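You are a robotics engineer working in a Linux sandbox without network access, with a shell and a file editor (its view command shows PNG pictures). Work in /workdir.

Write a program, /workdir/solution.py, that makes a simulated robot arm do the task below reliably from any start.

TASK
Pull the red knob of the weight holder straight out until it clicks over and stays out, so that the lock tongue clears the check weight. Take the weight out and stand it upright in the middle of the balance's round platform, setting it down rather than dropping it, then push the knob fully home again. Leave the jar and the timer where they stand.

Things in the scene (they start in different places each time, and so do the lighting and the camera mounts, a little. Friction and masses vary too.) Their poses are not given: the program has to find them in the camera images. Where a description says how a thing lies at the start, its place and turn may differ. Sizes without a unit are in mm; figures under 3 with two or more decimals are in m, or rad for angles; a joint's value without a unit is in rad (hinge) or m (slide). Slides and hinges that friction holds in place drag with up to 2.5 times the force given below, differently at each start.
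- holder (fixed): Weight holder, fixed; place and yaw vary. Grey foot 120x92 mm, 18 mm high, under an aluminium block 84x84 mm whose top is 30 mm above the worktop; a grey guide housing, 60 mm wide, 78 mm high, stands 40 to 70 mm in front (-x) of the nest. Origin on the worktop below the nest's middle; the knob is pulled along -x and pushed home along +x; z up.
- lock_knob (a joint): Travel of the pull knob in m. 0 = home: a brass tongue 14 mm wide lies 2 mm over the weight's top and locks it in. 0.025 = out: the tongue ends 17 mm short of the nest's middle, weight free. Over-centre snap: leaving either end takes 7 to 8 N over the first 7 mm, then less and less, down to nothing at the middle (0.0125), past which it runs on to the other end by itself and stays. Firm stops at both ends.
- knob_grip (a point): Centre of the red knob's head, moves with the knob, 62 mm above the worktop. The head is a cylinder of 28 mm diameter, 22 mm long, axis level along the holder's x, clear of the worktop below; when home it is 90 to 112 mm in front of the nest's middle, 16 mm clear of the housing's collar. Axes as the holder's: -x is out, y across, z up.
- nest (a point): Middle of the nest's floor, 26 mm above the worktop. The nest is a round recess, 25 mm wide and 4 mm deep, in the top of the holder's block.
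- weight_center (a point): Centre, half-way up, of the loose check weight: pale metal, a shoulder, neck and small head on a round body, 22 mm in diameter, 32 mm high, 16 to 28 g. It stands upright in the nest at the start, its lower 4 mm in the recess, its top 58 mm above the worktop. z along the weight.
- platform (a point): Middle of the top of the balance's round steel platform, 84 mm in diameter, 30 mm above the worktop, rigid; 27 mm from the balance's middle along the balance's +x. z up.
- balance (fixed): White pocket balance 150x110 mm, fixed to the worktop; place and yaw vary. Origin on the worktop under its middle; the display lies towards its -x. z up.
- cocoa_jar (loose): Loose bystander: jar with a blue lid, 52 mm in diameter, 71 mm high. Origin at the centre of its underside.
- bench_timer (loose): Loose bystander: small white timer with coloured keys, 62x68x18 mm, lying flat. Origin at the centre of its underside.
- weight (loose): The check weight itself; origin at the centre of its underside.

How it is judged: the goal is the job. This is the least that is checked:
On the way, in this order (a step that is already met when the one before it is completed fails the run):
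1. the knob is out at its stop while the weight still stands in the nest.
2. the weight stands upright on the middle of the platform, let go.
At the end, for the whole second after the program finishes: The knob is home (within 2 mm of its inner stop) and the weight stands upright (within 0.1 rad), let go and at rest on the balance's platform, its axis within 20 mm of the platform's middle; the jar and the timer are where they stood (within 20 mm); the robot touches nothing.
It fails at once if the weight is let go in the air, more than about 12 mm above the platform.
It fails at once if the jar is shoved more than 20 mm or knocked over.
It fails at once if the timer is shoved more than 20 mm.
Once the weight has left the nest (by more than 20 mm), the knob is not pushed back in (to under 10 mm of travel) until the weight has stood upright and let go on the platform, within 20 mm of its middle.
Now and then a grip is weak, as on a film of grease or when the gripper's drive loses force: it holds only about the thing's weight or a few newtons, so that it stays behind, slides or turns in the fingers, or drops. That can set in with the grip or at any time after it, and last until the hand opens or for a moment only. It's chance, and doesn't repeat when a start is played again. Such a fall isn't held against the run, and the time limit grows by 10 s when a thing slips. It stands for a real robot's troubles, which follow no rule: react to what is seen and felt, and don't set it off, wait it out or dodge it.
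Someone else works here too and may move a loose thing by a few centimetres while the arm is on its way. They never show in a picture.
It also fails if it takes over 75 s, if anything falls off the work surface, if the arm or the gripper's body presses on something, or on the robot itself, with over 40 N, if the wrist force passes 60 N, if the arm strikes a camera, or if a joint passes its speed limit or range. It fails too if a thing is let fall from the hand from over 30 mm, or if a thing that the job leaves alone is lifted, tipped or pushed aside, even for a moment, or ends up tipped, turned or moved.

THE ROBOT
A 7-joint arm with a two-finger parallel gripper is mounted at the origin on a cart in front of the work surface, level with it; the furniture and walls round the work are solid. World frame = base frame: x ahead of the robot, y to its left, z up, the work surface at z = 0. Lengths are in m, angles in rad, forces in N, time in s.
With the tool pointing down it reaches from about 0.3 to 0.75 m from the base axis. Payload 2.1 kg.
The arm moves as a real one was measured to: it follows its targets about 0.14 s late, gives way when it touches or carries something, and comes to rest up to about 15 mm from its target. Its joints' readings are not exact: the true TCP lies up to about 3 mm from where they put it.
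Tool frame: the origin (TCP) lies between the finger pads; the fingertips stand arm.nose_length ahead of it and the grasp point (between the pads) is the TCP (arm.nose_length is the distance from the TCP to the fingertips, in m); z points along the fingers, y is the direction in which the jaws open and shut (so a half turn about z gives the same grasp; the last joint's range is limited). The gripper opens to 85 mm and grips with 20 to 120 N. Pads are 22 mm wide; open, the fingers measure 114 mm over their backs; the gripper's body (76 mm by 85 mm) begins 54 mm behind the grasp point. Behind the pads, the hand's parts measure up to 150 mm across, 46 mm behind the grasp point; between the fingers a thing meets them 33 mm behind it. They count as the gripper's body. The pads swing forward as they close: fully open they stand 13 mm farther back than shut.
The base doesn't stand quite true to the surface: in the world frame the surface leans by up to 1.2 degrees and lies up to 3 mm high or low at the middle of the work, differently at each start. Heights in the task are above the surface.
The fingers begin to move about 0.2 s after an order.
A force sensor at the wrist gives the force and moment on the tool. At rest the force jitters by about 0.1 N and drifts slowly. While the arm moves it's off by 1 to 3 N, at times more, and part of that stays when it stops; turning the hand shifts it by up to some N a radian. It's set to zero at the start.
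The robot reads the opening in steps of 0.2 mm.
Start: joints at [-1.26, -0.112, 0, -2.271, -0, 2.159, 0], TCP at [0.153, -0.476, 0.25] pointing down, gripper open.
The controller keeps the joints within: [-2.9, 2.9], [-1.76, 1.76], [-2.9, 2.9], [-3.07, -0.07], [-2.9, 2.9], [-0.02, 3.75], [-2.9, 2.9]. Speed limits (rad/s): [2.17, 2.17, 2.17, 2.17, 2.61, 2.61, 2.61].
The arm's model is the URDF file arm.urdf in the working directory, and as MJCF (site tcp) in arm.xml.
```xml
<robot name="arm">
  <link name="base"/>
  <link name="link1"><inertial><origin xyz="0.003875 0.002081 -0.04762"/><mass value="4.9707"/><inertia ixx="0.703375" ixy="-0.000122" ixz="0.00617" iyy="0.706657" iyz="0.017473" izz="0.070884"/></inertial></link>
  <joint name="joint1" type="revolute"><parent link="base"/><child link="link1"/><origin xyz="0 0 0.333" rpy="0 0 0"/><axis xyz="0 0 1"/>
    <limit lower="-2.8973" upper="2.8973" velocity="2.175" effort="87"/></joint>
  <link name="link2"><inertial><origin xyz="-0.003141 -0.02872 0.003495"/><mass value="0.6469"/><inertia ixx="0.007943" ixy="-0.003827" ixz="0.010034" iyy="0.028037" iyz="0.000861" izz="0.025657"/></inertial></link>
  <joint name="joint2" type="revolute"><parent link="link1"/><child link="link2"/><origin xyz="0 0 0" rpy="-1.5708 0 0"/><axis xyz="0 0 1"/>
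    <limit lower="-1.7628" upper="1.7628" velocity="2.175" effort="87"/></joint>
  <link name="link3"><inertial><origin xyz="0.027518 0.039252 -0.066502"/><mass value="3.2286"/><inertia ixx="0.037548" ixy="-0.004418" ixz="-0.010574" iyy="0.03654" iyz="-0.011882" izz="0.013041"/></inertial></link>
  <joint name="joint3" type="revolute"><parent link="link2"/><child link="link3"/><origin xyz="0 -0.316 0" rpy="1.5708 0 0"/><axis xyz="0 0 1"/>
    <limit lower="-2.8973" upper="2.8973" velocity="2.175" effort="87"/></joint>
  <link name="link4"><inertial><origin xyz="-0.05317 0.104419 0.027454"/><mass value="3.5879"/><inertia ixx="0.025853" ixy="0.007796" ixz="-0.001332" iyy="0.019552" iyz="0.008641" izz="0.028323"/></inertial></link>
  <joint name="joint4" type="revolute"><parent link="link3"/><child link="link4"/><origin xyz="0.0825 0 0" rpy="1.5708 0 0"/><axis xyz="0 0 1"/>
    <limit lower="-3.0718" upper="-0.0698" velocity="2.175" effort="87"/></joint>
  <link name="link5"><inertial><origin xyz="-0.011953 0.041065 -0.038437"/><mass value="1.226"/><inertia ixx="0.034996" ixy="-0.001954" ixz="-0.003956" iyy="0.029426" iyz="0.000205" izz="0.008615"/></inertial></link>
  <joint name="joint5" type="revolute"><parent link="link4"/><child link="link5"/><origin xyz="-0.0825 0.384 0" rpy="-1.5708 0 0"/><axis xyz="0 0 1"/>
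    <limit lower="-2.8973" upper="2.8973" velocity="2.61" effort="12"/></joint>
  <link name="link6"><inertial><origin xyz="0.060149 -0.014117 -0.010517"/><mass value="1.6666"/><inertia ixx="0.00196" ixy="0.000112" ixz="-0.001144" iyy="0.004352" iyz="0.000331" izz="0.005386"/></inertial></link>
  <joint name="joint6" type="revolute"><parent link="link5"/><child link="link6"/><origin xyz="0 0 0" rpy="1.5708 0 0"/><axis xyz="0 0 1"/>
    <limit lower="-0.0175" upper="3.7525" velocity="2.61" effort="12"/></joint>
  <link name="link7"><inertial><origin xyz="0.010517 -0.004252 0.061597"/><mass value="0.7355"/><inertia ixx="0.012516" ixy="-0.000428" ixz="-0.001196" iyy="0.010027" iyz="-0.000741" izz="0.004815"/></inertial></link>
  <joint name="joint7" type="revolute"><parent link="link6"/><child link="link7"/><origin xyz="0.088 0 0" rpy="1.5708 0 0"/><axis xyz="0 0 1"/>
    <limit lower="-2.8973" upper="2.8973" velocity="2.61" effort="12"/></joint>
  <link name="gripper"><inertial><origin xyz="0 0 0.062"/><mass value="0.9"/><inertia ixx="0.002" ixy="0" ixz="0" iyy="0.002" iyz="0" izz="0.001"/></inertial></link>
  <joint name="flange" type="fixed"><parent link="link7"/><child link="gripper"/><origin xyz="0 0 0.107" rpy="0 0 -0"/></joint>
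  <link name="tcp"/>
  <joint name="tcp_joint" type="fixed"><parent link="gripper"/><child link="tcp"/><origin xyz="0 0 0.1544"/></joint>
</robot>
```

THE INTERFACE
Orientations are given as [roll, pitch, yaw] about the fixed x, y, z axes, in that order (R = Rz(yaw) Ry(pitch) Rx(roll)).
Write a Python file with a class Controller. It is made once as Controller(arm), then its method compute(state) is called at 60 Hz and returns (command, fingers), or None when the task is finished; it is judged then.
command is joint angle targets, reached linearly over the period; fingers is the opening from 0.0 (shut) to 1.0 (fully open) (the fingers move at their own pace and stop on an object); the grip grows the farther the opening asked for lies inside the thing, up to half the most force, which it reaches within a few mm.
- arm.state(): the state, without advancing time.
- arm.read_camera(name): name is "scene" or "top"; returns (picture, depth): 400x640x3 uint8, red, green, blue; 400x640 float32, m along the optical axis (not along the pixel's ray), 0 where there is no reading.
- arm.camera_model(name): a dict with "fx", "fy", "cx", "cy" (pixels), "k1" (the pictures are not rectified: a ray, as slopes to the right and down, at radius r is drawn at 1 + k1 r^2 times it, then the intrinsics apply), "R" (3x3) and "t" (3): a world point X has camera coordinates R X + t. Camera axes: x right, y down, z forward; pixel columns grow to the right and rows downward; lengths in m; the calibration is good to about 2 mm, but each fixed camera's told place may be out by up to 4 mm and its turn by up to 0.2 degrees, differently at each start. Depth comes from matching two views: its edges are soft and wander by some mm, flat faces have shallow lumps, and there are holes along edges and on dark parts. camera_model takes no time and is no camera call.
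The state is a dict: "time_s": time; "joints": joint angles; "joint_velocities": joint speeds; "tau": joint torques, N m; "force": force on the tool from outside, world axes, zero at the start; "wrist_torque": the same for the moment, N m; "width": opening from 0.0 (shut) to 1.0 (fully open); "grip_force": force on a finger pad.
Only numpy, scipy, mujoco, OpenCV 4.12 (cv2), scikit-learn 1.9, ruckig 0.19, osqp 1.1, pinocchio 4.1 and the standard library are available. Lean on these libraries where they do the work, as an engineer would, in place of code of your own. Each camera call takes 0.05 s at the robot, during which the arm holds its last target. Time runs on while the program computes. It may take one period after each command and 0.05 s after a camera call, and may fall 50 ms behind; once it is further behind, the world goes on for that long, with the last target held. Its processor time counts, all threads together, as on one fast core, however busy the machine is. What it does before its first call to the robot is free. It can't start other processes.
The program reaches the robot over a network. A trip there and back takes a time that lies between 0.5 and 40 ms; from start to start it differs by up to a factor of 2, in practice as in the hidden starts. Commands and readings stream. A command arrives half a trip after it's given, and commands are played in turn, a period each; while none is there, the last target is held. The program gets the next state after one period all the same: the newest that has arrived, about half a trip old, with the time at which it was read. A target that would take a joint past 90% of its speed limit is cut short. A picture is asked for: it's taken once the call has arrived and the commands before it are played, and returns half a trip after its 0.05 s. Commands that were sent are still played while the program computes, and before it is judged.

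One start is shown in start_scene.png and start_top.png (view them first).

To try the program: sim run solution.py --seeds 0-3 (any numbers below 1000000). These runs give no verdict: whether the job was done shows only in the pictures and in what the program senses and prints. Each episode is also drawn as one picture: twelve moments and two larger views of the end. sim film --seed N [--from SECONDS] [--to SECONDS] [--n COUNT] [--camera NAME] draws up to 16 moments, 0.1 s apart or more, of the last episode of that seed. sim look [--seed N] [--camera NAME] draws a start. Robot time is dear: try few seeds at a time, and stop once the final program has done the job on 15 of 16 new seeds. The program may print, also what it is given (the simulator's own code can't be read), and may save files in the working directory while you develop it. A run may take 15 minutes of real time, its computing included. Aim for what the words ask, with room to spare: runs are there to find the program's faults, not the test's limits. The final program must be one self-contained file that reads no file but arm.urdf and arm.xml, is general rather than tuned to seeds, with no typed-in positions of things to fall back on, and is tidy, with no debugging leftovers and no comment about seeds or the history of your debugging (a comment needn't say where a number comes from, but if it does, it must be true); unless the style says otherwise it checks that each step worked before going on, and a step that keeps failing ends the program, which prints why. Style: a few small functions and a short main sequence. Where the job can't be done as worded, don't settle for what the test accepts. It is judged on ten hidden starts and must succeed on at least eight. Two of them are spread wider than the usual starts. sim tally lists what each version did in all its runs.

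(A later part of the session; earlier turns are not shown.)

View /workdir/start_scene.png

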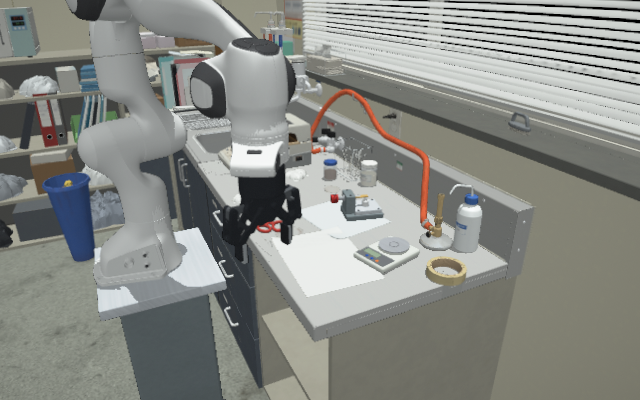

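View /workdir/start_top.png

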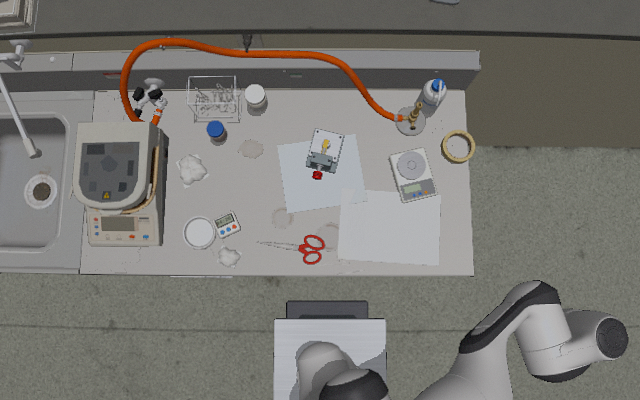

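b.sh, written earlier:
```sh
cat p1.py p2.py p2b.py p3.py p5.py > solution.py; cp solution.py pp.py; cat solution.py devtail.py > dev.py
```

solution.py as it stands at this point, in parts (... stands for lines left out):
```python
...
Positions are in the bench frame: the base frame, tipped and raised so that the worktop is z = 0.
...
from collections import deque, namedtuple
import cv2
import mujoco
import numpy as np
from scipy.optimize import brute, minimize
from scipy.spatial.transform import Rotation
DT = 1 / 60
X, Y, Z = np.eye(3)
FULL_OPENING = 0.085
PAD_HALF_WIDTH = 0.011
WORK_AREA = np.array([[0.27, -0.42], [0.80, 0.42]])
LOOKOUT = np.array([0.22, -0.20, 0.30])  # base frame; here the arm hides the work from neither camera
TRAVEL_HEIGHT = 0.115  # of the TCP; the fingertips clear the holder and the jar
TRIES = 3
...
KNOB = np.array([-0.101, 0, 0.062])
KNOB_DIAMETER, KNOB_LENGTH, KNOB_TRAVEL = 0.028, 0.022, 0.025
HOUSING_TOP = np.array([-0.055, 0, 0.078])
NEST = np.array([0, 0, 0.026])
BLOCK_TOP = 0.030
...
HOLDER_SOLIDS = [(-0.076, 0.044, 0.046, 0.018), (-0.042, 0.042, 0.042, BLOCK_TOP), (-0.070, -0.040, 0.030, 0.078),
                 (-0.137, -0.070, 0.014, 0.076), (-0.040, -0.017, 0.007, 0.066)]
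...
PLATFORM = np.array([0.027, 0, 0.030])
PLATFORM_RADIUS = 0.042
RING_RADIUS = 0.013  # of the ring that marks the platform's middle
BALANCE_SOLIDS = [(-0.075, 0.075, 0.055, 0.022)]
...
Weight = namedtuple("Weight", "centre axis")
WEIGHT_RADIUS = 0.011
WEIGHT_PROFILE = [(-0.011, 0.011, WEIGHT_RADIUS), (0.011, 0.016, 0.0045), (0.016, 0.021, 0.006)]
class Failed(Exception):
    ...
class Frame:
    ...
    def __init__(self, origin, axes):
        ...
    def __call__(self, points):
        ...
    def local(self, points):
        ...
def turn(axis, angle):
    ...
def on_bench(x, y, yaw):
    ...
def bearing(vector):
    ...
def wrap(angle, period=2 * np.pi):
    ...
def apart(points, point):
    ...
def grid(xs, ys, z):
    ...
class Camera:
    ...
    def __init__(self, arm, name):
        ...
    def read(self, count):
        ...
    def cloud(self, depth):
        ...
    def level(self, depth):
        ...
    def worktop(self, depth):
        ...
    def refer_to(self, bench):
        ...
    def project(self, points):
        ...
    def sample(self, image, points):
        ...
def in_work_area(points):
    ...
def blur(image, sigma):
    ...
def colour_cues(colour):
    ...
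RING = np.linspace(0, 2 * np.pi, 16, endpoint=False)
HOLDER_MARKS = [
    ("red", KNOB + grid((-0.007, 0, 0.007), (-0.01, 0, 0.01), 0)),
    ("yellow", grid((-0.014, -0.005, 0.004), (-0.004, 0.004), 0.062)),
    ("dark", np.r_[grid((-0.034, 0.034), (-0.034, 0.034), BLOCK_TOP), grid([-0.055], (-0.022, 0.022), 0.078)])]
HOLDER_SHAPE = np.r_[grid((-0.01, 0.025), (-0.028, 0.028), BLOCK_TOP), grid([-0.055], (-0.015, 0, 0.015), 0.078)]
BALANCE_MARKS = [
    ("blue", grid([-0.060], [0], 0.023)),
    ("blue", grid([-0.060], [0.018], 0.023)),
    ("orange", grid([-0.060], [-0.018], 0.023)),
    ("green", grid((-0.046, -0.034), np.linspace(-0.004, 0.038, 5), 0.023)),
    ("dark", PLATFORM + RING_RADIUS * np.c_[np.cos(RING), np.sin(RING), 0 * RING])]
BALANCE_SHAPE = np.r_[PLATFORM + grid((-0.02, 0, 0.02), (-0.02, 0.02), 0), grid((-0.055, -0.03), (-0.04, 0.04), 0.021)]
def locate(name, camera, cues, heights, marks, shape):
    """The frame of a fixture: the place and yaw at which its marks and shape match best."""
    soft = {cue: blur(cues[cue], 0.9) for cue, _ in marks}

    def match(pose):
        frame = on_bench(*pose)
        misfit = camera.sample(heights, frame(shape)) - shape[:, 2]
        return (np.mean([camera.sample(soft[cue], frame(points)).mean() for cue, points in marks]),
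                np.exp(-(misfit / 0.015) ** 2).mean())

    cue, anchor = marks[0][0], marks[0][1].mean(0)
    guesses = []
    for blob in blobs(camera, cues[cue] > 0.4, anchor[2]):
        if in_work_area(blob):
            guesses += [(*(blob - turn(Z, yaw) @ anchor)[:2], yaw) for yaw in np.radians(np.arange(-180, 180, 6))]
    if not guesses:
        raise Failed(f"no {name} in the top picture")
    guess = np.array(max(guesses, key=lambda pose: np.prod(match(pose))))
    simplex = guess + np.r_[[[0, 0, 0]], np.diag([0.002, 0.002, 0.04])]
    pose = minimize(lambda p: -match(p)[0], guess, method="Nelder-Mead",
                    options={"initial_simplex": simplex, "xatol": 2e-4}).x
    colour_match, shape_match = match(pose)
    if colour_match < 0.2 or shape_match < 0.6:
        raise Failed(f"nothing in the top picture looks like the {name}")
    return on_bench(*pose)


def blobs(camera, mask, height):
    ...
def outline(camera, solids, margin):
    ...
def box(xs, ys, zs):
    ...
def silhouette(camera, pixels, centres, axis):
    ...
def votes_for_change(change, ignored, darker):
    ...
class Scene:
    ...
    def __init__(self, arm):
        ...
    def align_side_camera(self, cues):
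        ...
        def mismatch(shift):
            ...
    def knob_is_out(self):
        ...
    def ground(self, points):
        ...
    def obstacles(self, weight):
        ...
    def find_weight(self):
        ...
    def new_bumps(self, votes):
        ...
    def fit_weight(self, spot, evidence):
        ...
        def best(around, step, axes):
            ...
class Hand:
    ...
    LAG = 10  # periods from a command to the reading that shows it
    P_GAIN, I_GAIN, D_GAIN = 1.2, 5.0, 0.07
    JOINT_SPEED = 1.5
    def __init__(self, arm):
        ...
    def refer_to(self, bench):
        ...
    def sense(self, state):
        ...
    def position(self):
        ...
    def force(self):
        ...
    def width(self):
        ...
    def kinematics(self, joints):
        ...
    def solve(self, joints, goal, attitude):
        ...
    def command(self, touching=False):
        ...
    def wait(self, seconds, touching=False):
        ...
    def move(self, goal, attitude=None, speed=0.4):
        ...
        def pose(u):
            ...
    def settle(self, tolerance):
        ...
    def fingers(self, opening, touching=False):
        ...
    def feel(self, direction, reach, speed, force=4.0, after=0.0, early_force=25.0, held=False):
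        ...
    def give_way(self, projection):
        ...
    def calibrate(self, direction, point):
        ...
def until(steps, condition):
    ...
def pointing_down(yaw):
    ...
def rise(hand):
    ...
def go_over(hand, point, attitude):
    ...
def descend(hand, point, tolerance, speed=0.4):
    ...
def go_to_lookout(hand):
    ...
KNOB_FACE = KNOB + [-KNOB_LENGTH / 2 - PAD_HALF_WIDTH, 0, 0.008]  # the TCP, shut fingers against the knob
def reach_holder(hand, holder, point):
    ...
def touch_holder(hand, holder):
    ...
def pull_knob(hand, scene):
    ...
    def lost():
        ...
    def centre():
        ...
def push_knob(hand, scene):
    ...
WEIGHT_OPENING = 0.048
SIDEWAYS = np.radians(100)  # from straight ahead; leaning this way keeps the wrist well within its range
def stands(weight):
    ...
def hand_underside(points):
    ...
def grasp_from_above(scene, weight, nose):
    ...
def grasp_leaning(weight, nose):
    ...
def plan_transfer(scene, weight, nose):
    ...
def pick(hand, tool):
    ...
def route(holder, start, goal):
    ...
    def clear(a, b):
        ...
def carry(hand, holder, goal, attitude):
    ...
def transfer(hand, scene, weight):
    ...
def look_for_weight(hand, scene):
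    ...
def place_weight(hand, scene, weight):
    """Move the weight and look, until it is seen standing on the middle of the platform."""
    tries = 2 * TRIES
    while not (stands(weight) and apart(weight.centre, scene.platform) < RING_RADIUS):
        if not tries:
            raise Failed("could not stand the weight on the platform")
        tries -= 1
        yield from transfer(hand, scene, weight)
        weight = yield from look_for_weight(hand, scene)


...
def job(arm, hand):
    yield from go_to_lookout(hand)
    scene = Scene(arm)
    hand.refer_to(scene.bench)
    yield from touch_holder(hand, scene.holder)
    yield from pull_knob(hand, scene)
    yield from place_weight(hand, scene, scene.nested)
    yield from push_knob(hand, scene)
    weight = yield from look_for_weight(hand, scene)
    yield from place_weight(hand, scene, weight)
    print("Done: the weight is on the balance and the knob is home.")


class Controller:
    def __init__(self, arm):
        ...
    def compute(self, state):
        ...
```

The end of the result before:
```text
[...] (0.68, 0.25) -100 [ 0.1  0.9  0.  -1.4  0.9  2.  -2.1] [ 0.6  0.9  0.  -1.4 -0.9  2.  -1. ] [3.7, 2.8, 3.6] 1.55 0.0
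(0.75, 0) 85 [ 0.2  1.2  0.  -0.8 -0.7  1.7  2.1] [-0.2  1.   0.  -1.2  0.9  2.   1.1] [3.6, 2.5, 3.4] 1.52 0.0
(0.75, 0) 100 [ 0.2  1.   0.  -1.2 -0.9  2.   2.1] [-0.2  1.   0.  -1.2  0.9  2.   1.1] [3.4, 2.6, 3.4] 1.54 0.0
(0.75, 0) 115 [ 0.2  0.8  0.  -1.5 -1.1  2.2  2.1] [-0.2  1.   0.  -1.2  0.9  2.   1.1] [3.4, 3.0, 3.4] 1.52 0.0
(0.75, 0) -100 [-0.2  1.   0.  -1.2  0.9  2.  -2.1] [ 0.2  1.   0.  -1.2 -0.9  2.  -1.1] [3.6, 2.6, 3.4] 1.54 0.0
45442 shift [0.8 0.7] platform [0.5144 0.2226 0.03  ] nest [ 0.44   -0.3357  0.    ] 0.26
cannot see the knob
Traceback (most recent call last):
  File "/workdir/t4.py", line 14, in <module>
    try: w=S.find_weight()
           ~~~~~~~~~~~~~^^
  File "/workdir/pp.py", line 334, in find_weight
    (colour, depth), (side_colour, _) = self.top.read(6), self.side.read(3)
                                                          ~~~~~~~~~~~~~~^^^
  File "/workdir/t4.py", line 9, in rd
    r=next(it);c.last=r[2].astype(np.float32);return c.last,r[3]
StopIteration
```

```bash
cd /workdir; echo '{}' > fault.json; sim run dev.py --seeds 115 | grep -v drawn; echo '{"drop":0.0,"n":50}' > fault.json; sim run dev.py --seeds 111 | grep -v 'feel\|drawn'; echo '{"drop":0.11,"n":30}' > fault.json; sim run dev.py --seeds 110,106 | grep -v 'feel\|drawn'
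python3 - <<'E'
s=open('solution.py').read()
s=s.replace("    if colour_match < 0.2","    print(name,np.round(pose,2),round(float(colour_match),2),round(float(shape_match),2),round(camera.depth_scale,4),end=' | ')\n    if colour_match < 0.2").replace("    hand.refer_to(scene.bench)\n","    print(scene.knob_is_out(),(scene.side.centre-[323.94,199.81]).round(1));return\n")
open('survey.py','w').write(s)
E
sim run survey.py --seeds 200-223 | grep 'holder\|Stopped\|Error'
```

```text
seed 115: ran (39.76 s, 0.34 s of it while the program computed)
  peaks (forces smoothed over 0.04 s; joint_speed as a share of its limit): {'wrist_N': 10.09, 'joint_speed': 0.61}
  printed:
    [5.7]     feel True 17.2 [ 385.3 -336.7   95.9] [-2.7  2.2  7. ]
    [9.2]     feel True 18.7 [ 320.2 -338.3   70.4] [-4.1  0.1  4.2]
    [9.4]   end touch_holder  w=0.0
    [13.0]     feel True 25.1 [ 314.5 -339.1   64.2] [ 8.2  0.7 -7.3]
    [14.2]   end pull_knob  w=48.0
    [17.9]     closed 18.6 59.7
    [17.9]   end pick True w=18.6
    [25.8]     feel True 13.4 [514.7 223.7  57.5] [-1.4 -0.4  4. ]
    [26.3]   end transfer  w=48.0
    [29.7]     weight [513.7 219.1  41. ] 0.0 platform [514.5 223.6  30. ] holder [ 440. -336.    0.] 2.0 shift [ 3.5 -2.  -1.1]
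    [29.7] The weight stands 5 mm from the platform's middle.
    [34.6]     feel True 31.7 [ 316.9 -337.6   68.5] [-5.6  1.4  0.2]
    [37.8]     weight [514.  218.6  41. ] 0.0 platform [514.5 223.6  30. ] holder [ 440. -336.    0.] 2.0 shift [ 3.5 -2.  -1.1]
    [37.8] The weight stands 5 mm from the platform's middle.
    [37.8] Done: the weight is on the balance and the knob is home.
    [37.8] log 45442
1 run
seed 111: stopped at 75.00 s: out of time (75.0 s, 0.5 s of it while the program computed)
  peaks (forces smoothed over 0.04 s; joint_speed as a share of its limit): {'wrist_N': 10.64, 'joint_speed': 0.69}
  printed:
    [9.9]   end touch_holder  w=0.0
    [15.1]   end pull_knob  w=48.0
    [18.8]     closed 18.8 60.2
    [18.8]   end pick True w=18.8
    [20.0] The weight slipped.
    [20.3]   end transfer  w=0.0
    [23.6]     weight [675.6 177.9  41. ] 75.0 platform [ 630.  -203.3   30. ] holder [671. 182.   0.] 3.0 shift [1.5 2.9 3.7]
    [23.6] The weight lies 384 mm from the platform's middle.
    [29.1]     closed 28.3 59.1
    [29.1]   end pick True w=28.3
    [35.9]   end transfer  w=48.0
    [39.1]     weight [ 624.6 -193.5   41. ] -55.0 platform [ 630.  -203.3   30. ] holder [671. 182.   0.] 3.0 shift [1.5 2.9 3.7]
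    [39.1] The weight lies 11 mm from the platform's middle.
    [44.2]     closed 18.8 61.0
    [44.2]   end pick True w=18.8
    [48.4]   end transfer  w=48.0
    [51.8]     weight [ 629.5 -204.7   41. ] -125.0 platform [ 630.  -203.3   30. ] holder [671. 182.   0.] 3.0 shift [1.5 2.9 3.7]
    [51.8] The weight lies 1 mm from the platform's middle.
    [58.5]     closed 18.4 59.3
    [58.5]   end pick True w=18.4
    [65.2]   end transfer  w=48.0
    [68.4]     weight [ 628.6 -207.7   41. ] 0.0 platform [ 630.  -203.3   30. ] holder [671. 182.   0.] 3.0 shift [1.5 2.9 3.7]
    [68.4] The weight stands 5 mm from the platform's middle.
1 run
seed 110: ran (46.78 s, 0.36 s of it while the program computed)
  peaks (forces smoothed over 0.04 s; joint_speed as a share of its limit): {'wrist_N': 12.38, 'joint_speed': 0.62}
  printed:
    [9.8]   end touch_holder  w=0.0
    [14.7]   end pull_knob  w=48.0
    [18.4]     closed 19.7 29.5
    [18.4]   end pick True w=19.7
    [21.0] The weight slipped.
    [22.1] The weight slipped.
    [22.4]   end transfer  w=0.0
    [25.3]     weight [579.5  55.5  41. ] 0.0 platform [594.3  57.8  30. ] holder [ 540. -109.    0.] 6.0 shift [8.  0.2 1.2]
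    [25.3] The weight stands 15 mm from the platform's middle.
    [30.6]     closed 19.0 59.2
    [30.6]   end pick True w=19.0
    [33.8]   end transfer  w=48.0
    [37.0]     weight [595.7  58.2  41. ] 0.0 platform [594.3  57.8  30. ] holder [ 540. -109.    0.] 6.0 shift [8.  0.2 1.2]
    [37.0] The weight stands 1 mm from the platform's middle.
    [44.9]     weight [595.5  58.2  41. ] 0.0 platform [594.3  57.8  30. ] holder [ 540. -109.    0.] 6.0 shift [8.  0.2 1.2]
    [44.9] The weight stands 1 mm from the platform's middle.
    [44.9] Done: the weight is on the balance and the knob is home.
    [44.9] log 19456
seed 106: ran (51.15 s, 0.47 s of it while the program computed)
  peaks (forces smoothed over 0.04 s; joint_speed as a share of its limit): {'wrist_N': 10.42, 'joint_speed': 0.64}
  printed:
    [9.6]   end touch_holder  w=0.0
    [14.5]   end pull_knob  w=48.0
    [18.2]     closed 20.3 15.4
    [18.2] The grip on the weight is not firm; letting go.
    [19.4]     closed 18.6 60.0
    [19.4]   end pick True w=18.6
    [22.7] The weight slipped.
    [23.0]   end transfer  w=0.0
    [26.0]     weight [ 547.7 -179.4   11. ] 0.0 platform [624.  154.8  30. ] holder [ 515. -332.    0.] -7.0 shift [3.9 0.5 1. ]
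    [26.0] The weight stands 343 mm from the platform's middle.
    [31.1]     closed 19.0 58.8
    [31.1]   end pick True w=19.0
    [38.0]   end transfer  w=48.0
    [41.5]     weight [624.5 151.6  41. ] 0.0 platform [624.  154.8  30. ] holder [ 515. -332.    0.] -7.0 shift [3.9 0.5 1. ]
    [41.5] The weight stands 3 mm from the platform's middle.
    [49.2]     weight [624.4 152.   41. ] 0.0 platform [624.  154.8  30. ] holder [ 515. -332.    0.] -7.0 shift [3.9 0.5 1. ]
    [49.2] The weight stands 3 mm from the platform's middle.
    [49.2] Done: the weight is on the balance and the knob is home.
    [49.2] log 6181
2 run
    holder [ 0.61  0.08 -0.17] 0.72 0.96 1.0023 | balance [ 0.48 -0.14 -0.11] 0.59 0.97 1.0023 | False [-0.  -1.5]
    holder [0.63 0.24 0.44] 0.74 0.98 0.9987 | balance [ 0.49 -0.24  0.03] 0.57 0.97 0.9987 | False [1.2 1.1]
    holder [ 0.6  -0.16 -0.35] 0.73 0.95 1.0059 | balance [ 0.69 -0.01  0.36] 0.6 0.97 1.0059 | False [-1.9  2.5]
    holder [ 0.55  0.08 -0.45] 0.73 0.97 0.9976 | balance [ 0.6  -0.09  0.  ] 0.61 0.98 0.9976 | False [ 2.5 -0. ]
    holder [ 0.58  0.23 -0.14] 0.74 0.98 1.0009 | balance [ 0.52 -0.09 -0.16] 0.66 0.98 1.0009 | False [-0.5 -0.4]
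    holder [ 0.62 -0.05 -0.03] 0.72 0.99 0.9999 | balance [ 0.55  0.24 -0.26] 0.64 0.98 0.9999 | False [-0.5 -0.9]
    holder [0.59 0.18 0.29] 0.63 0.97 0.9963 | balance [ 0.52 -0.21  0.32] 0.56 0.97 0.9963 | False [-0.  1.]
    holder [0.58 0.12 0.39] 0.7 0.97 1.0024 | balance [ 0.52 -0.26 -0.17] 0.62 0.97 1.0024 | False [ 2.3 -1.5]
    holder [0.52 0.18 0.25] 0.74 0.98 1.0043 | balance [ 0.53 -0.12  0.34] 0.6 0.96 1.0043 | False [ 1.4 -1.6]
    holder [ 0.63 -0.09  0.07] 0.65 0.97 0.995 | balance [0.6  0.2  0.15] 0.61 0.98 0.995 | False [-0.9 -1.1]
    holder [ 0.67 -0.09 -0.06] 0.71 0.97 0.9966 | balance [ 0.52  0.09 -0.01] 0.57 0.96 0.9966 | False [-1.4 -2.2]
    holder [0.6  0.03 0.2 ] 0.71 0.94 1.0046 | balance [ 0.51 -0.2   0.07] 0.62 0.98 1.0046 | False [-0.   2.2]
    holder [ 0.5  -0.29  0.21] 0.66 0.98 0.9991 | balance [0.51 0.06 0.15] 0.56 0.98 0.9991 | False [-0. -0.]
    holder [0.68 0.21 0.03] 0.65 0.99 0.9992 | balance [ 0.59 -0.09 -0.13] 0.53 0.98 0.9992 | False [1.1 1.2]
    holder [ 0.63  0.02 -0.2 ] 0.62 0.96 1.0035 | balance [ 0.49 -0.17 -0.4 ] 0.52 0.97 1.0035 | False [0.8 1.1]
    holder [0.51 0.15 0.46] 0.75 0.98 0.9976 | balance [ 0.54 -0.15  0.34] 0.55 0.97 0.9976 | False [ 3.2 -0.9]
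    holder [ 0.59  0.05 -0.32] 0.72 0.94 1.0012 | balance [ 0.49 -0.08  0.02] 0.6 0.98 1.0012 | False [-0.  -1.1]
    holder [0.64 0.18 0.03] 0.75 0.97 1.0026 | balance [ 0.49 -0.08  0.17] 0.6 0.98 1.0026 | False [-0.9 -0.6]
    holder [ 0.54  0.03 -0.19] 0.72 0.97 1.0033 | balance [ 0.56 -0.19 -0.28] 0.63 0.97 1.0033 | False [-0.  -1.7]
    holder [ 0.68 -0.07  0.46] 0.61 0.95 0.9962 | balance [ 0.68  0.09 -0.23] 0.54 0.97 0.9962 | False [-0.   1.6]
    holder [ 0.53 -0.1   0.31] 0.58 0.92 0.9957 | balance [0.59 0.13 0.41] 0.52 0.97 0.9957 | False [ 1.8 -0. ]
    holder [ 0.57  0.06 -0.08] 0.6 0.99 0.9986 | balance [ 0.52 -0.1  -0.21] 0.58 0.97 0.9986 | False [ 3.5 -0. ]
    holder [ 0.55 -0.14  0.73] 0.61 0.97 0.9943 | balance [0.52 0.15 0.  ] 0.53 0.98 0.9943 | False [ 1.1 -1.1]
    holder [ 0.5  -0.33 -0.72] 0.72 0.94 0.9955 | balance [0.68 0.12 0.13] 0.62 0.96 0.9955 | False [2.3 1.1]
```

```bash
cd /workdir; python3 - <<'E'
s=open('p5.py').read()
a='''    weight = yield from look_for_weight(hand, scene)
    yield from place_weight(hand, scene, weight)
    print("Done'''
assert a in s
s=s.replace(a,'''    if hand.state["time_s"] < TIME_LIMIT - 8:  # a last look, in case someone has moved the weight
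        weight = yield from look_for_weight(hand, scene)
        yield from place_weight(hand, scene, weight)
    print("Done''')
open('p5.py','w').write(s)
s=open('p1.py').read().replace("TRIES = 3\n","TRIES = 3\nTIME_LIMIT = 75\n");open('p1.py','w').write(s)
E
sh b.sh; sim run solution.py --seeds 300-307 | grep -v 'drawn\|printed'
```

```text
seed 300: ran (39.16 s, 0.26 s of it while the program computed)
  peaks (forces smoothed over 0.04 s; joint_speed as a share of its limit): {'wrist_N': 11.35, 'joint_speed': 0.62}
    The weight stands 2 mm from the platform's middle.
    The weight stands 1 mm from the platform's middle.
    Done: the weight is on the balance and the knob is home.
seed 301: ran (38.65 s, 0.26 s of it while the program computed)
  peaks (forces smoothed over 0.04 s; joint_speed as a share of its limit): {'wrist_N': 13.37, 'joint_speed': 0.64}
    The weight stands 1 mm from the platform's middle.
    The weight stands 2 mm from the platform's middle.
    Done: the weight is on the balance and the knob is home.
seed 302: ran (36.9 s, 0.52 s of it while the program computed)
  peaks (forces smoothed over 0.04 s; joint_speed as a share of its limit): {'wrist_N': 10.51, 'joint_speed': 0.61}
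    The weight stands 3 mm from the platform's middle.
    The weight stands 2 mm from the platform's middle.
    Done: the weight is on the balance and the knob is home.
seed 303: ran (37.73 s, 0.41 s of it while the program computed)
  peaks (forces smoothed over 0.04 s; joint_speed as a share of its limit): {'wrist_N': 14.94, 'joint_speed': 0.62}
    The weight stands 1 mm from the platform's middle.
    The weight stands 1 mm from the platform's middle.
    Done: the weight is on the balance and the knob is home.
seed 304: ran (38.71 s, 0.33 s of it while the program computed)
  peaks (forces smoothed over 0.04 s; joint_speed as a share of its limit): {'wrist_N': 11.73, 'joint_speed': 0.62}
    The weight stands 1 mm from the platform's middle.
    The weight stands 1 mm from the platform's middle.
    Done: the weight is on the balance and the knob is home.
seed 305: ran (39.72 s, 0.26 s of it while the program computed)
  peaks (forces smoothed over 0.04 s; joint_speed as a share of its limit): {'wrist_N': 10.01, 'joint_speed': 0.62}
    The weight stands 2 mm from the platform's middle.
    The weight stands 2 mm from the platform's middle.
    Done: the weight is on the balance and the knob is home.
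seed 306: ran (36.0 s, 0.26 s of it while the program computed)
  peaks (forces smoothed over 0.04 s; joint_speed as a share of its limit): {'wrist_N': 10.35, 'joint_speed': 0.62}
    The weight stands 4 mm from the platform's middle.
    The weight stands 3 mm from the platform's middle.
    Done: the weight is on the balance and the knob is home.
seed 307: ran (37.21 s, 0.31 s of it while the program computed)
  peaks (forces smoothed over 0.04 s; joint_speed as a share of its limit): {'wrist_N': 11.43, 'joint_speed': 0.58}
    The weight stands 1 mm from the platform's middle.
    The weight stands 1 mm from the platform's middle.
    Done: the weight is on the balance and the knob is home.
8 run
```

```bash
cd /workdir; sim run solution.py --seeds 308-315 | grep -v 'drawn\|printed'; sim tally | tail -5; python3 - <<'E'
import glob,cv2,numpy as np
o=[]
for s in range(300,316):
    im=cv2.imread(sorted(glob.glob(f'pics/film_*_{s}.png'))[-1])
    a=np.hstack([im[810:960,160:460],cv2.resize(im[860:985,850:1020],(204,150))]);a=cv2.resize(a,None,fx=1.3,fy=1.3,interpolation=cv2.INTER_CUBIC);cv2.putText(a,str(s),(3,15),0,.5,(0,0,255));o.append(a)
o+=[0*a]*2
cv2.imwrite('a.png',np.vstack([np.hstack(o[i:i+3]) for i in range(0,18,3)]))
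E
grep -n -i 'seed\|open(' solution.py; wc -l solution.py
```

View /workdir/a.png

```text
seed 308: ran (38.29 s, 0.35 s of it while the program computed)
  peaks (forces smoothed over 0.04 s; joint_speed as a share of its limit): {'wrist_N': 10.25, 'joint_speed': 0.61}
    The weight stands 4 mm from the platform's middle.
    The weight stands 4 mm from the platform's middle.
    Done: the weight is on the balance and the knob is home.
seed 309: ran (39.8 s, 0.38 s of it while the program computed)
  peaks (forces smoothed over 0.04 s; joint_speed as a share of its limit): {'wrist_N': 10.42, 'joint_speed': 0.65}
    The weight stands 1 mm from the platform's middle.
    The weight stands 1 mm from the platform's middle.
    Done: the weight is on the balance and the knob is home.
seed 310: ran (38.57 s, 0.33 s of it while the program computed)
  peaks (forces smoothed over 0.04 s; joint_speed as a share of its limit): {'wrist_N': 11.71, 'joint_speed': 0.63}
    The weight stands 1 mm from the platform's middle.
    The weight stands 1 mm from the platform's middle.
    Done: the weight is on the balance and the knob is home.
seed 311: ran (36.45 s, 0.33 s of it while the program computed)
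  peaks (forces smoothed over 0.04 s; joint_speed as a share of its limit): {'wrist_N': 13.93, 'joint_speed': 0.6}
    The weight stands 0 mm from the platform's middle.
    The weight stands 0 mm from the platform's middle.
    Done: the weight is on the balance and the knob is home.
seed 312: ran (38.43 s, 0.27 s of it while the program computed)
  peaks (forces smoothed over 0.04 s; joint_speed as a share of its limit): {'wrist_N': 10.26, 'joint_speed': 0.63}
    The weight stands 1 mm from the platform's middle.
    The weight stands 1 mm from the platform's middle.
    Done: the weight is on the balance and the knob is home.
seed 313: ran (39.47 s, 0.44 s of it while the program computed)
  peaks (forces smoothed over 0.04 s; joint_speed as a share of its limit): {'wrist_N': 11.04, 'joint_speed': 0.64}
    The weight stands 0 mm from the platform's middle.
    The weight stands 0 mm from the platform's middle.
    Done: the weight is on the balance and the knob is home.
seed 314: ran (38.12 s, 0.32 s of it while the program computed)
  peaks (forces smoothed over 0.04 s; joint_speed as a share of its limit): {'wrist_N': 12.56, 'joint_speed': 0.61}
    The weight stands 3 mm from the platform's middle.
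    The weight stands 4 mm from the platform's middle.
    Done: the weight is on the balance and the knob is home.
seed 315: ran (40.03 s, 0.27 s of it while the program computed)
  peaks (forces smoothed over 0.04 s; joint_speed as a share of its limit): {'wrist_N': 10.86, 'joint_speed': 0.65}
    The weight stands 1 mm from the platform's middle.
    The weight stands 1 mm from the platform's middle.
    Done: the weight is on the balance and the knob is home.
8 run
version 10, solution.py: 16 runs, on seeds 100-115; peak wrist force 15 N, highest fall 0 mm, largest shift of a thing to be left alone 0 mm
version 11, dev.py: 2 runs, on seeds 111,115; peak wrist force 11 N, highest fall 0 mm, largest shift of a thing to be left alone 0 mm
version 12, dev.py: 4 runs, on seeds 106,110-111,115; peak wrist force 12 N, highest fall 30 mm, largest shift of a thing to be left alone 0 mm
version 13, survey.py: 24 runs, on seeds 200-223; peak wrist force 2 N, highest fall 0 mm, largest shift of a thing to be left alone 0 mm
version 14, solution.py as it stands: 16 runs, on seeds 300-315; peak wrist force 15 N, highest fall 0 mm, largest shift of a thing to be left alone 0 mm
837 solution.py
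```

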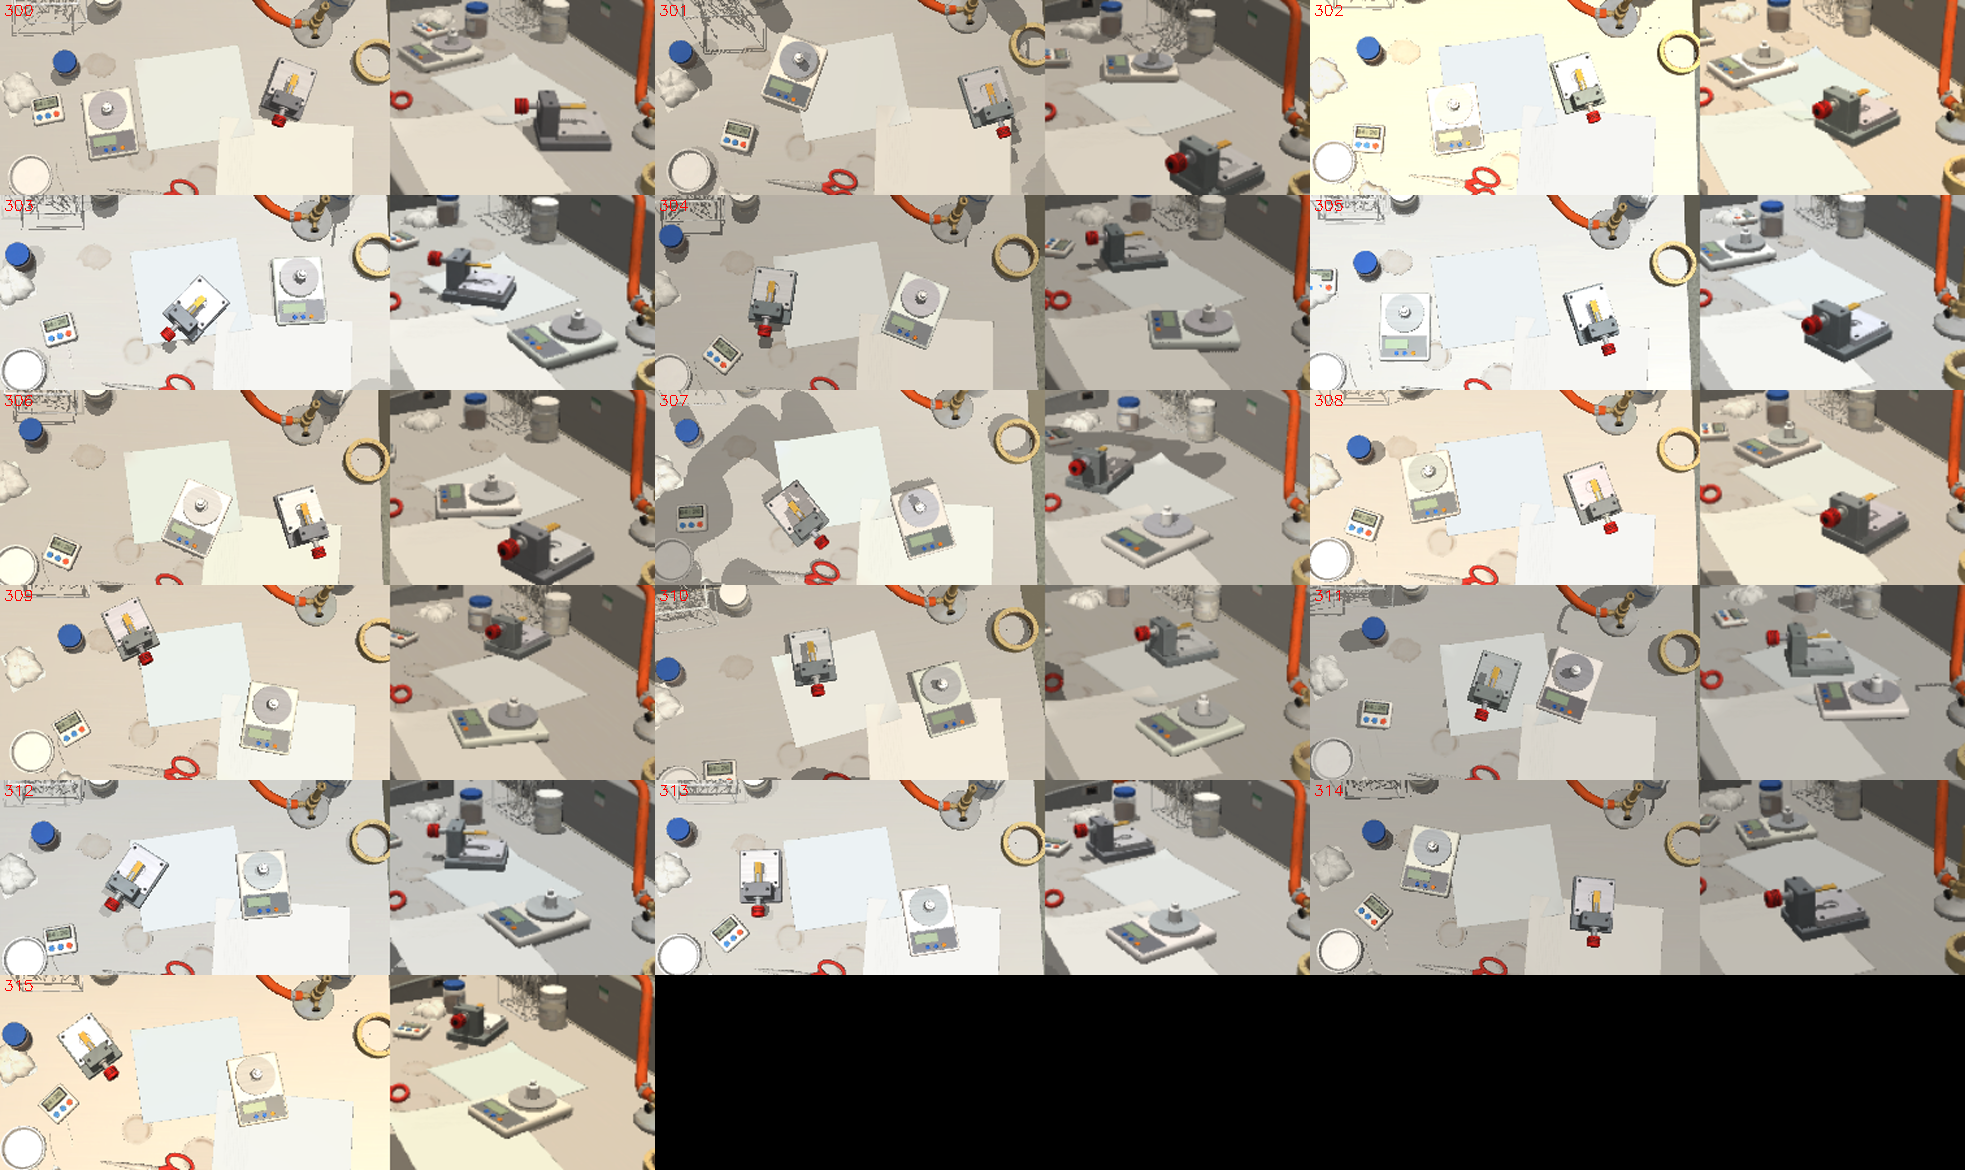

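```bash
cd /workdir; mkdir -p dev; for f in *.py b.sh fault.json mode yaw a.png b.png c.png data MUJOCO_LOG.TXT; do [ "$f" != solution.py ] && [ -e "$f" ] && mv "$f" dev/; done; python3 -B -c "import solution; print('imports ok')"; grep -n 'from_xml_path\|^import\|^from' solution.py; ls; sim tally | tail -1
```

```text
imports ok
7:from collections import deque, namedtuple
9:import cv2
10:import mujoco
11:import numpy as np
12:from scipy.optimize import brute, minimize
13:from scipy.spatial.transform import Rotation
401:        self.model = mujoco.MjModel.from_xml_path("arm.xml")
arm.urdf
arm.xml
dev
pics
solution.py
start_scene.png
start_top.png
version 14, solution.py as it stands: 16 runs, on seeds 300-315; peak wrist force 15 N, highest fall 0 mm, largest shift of a thing to be left alone 0 mm
```

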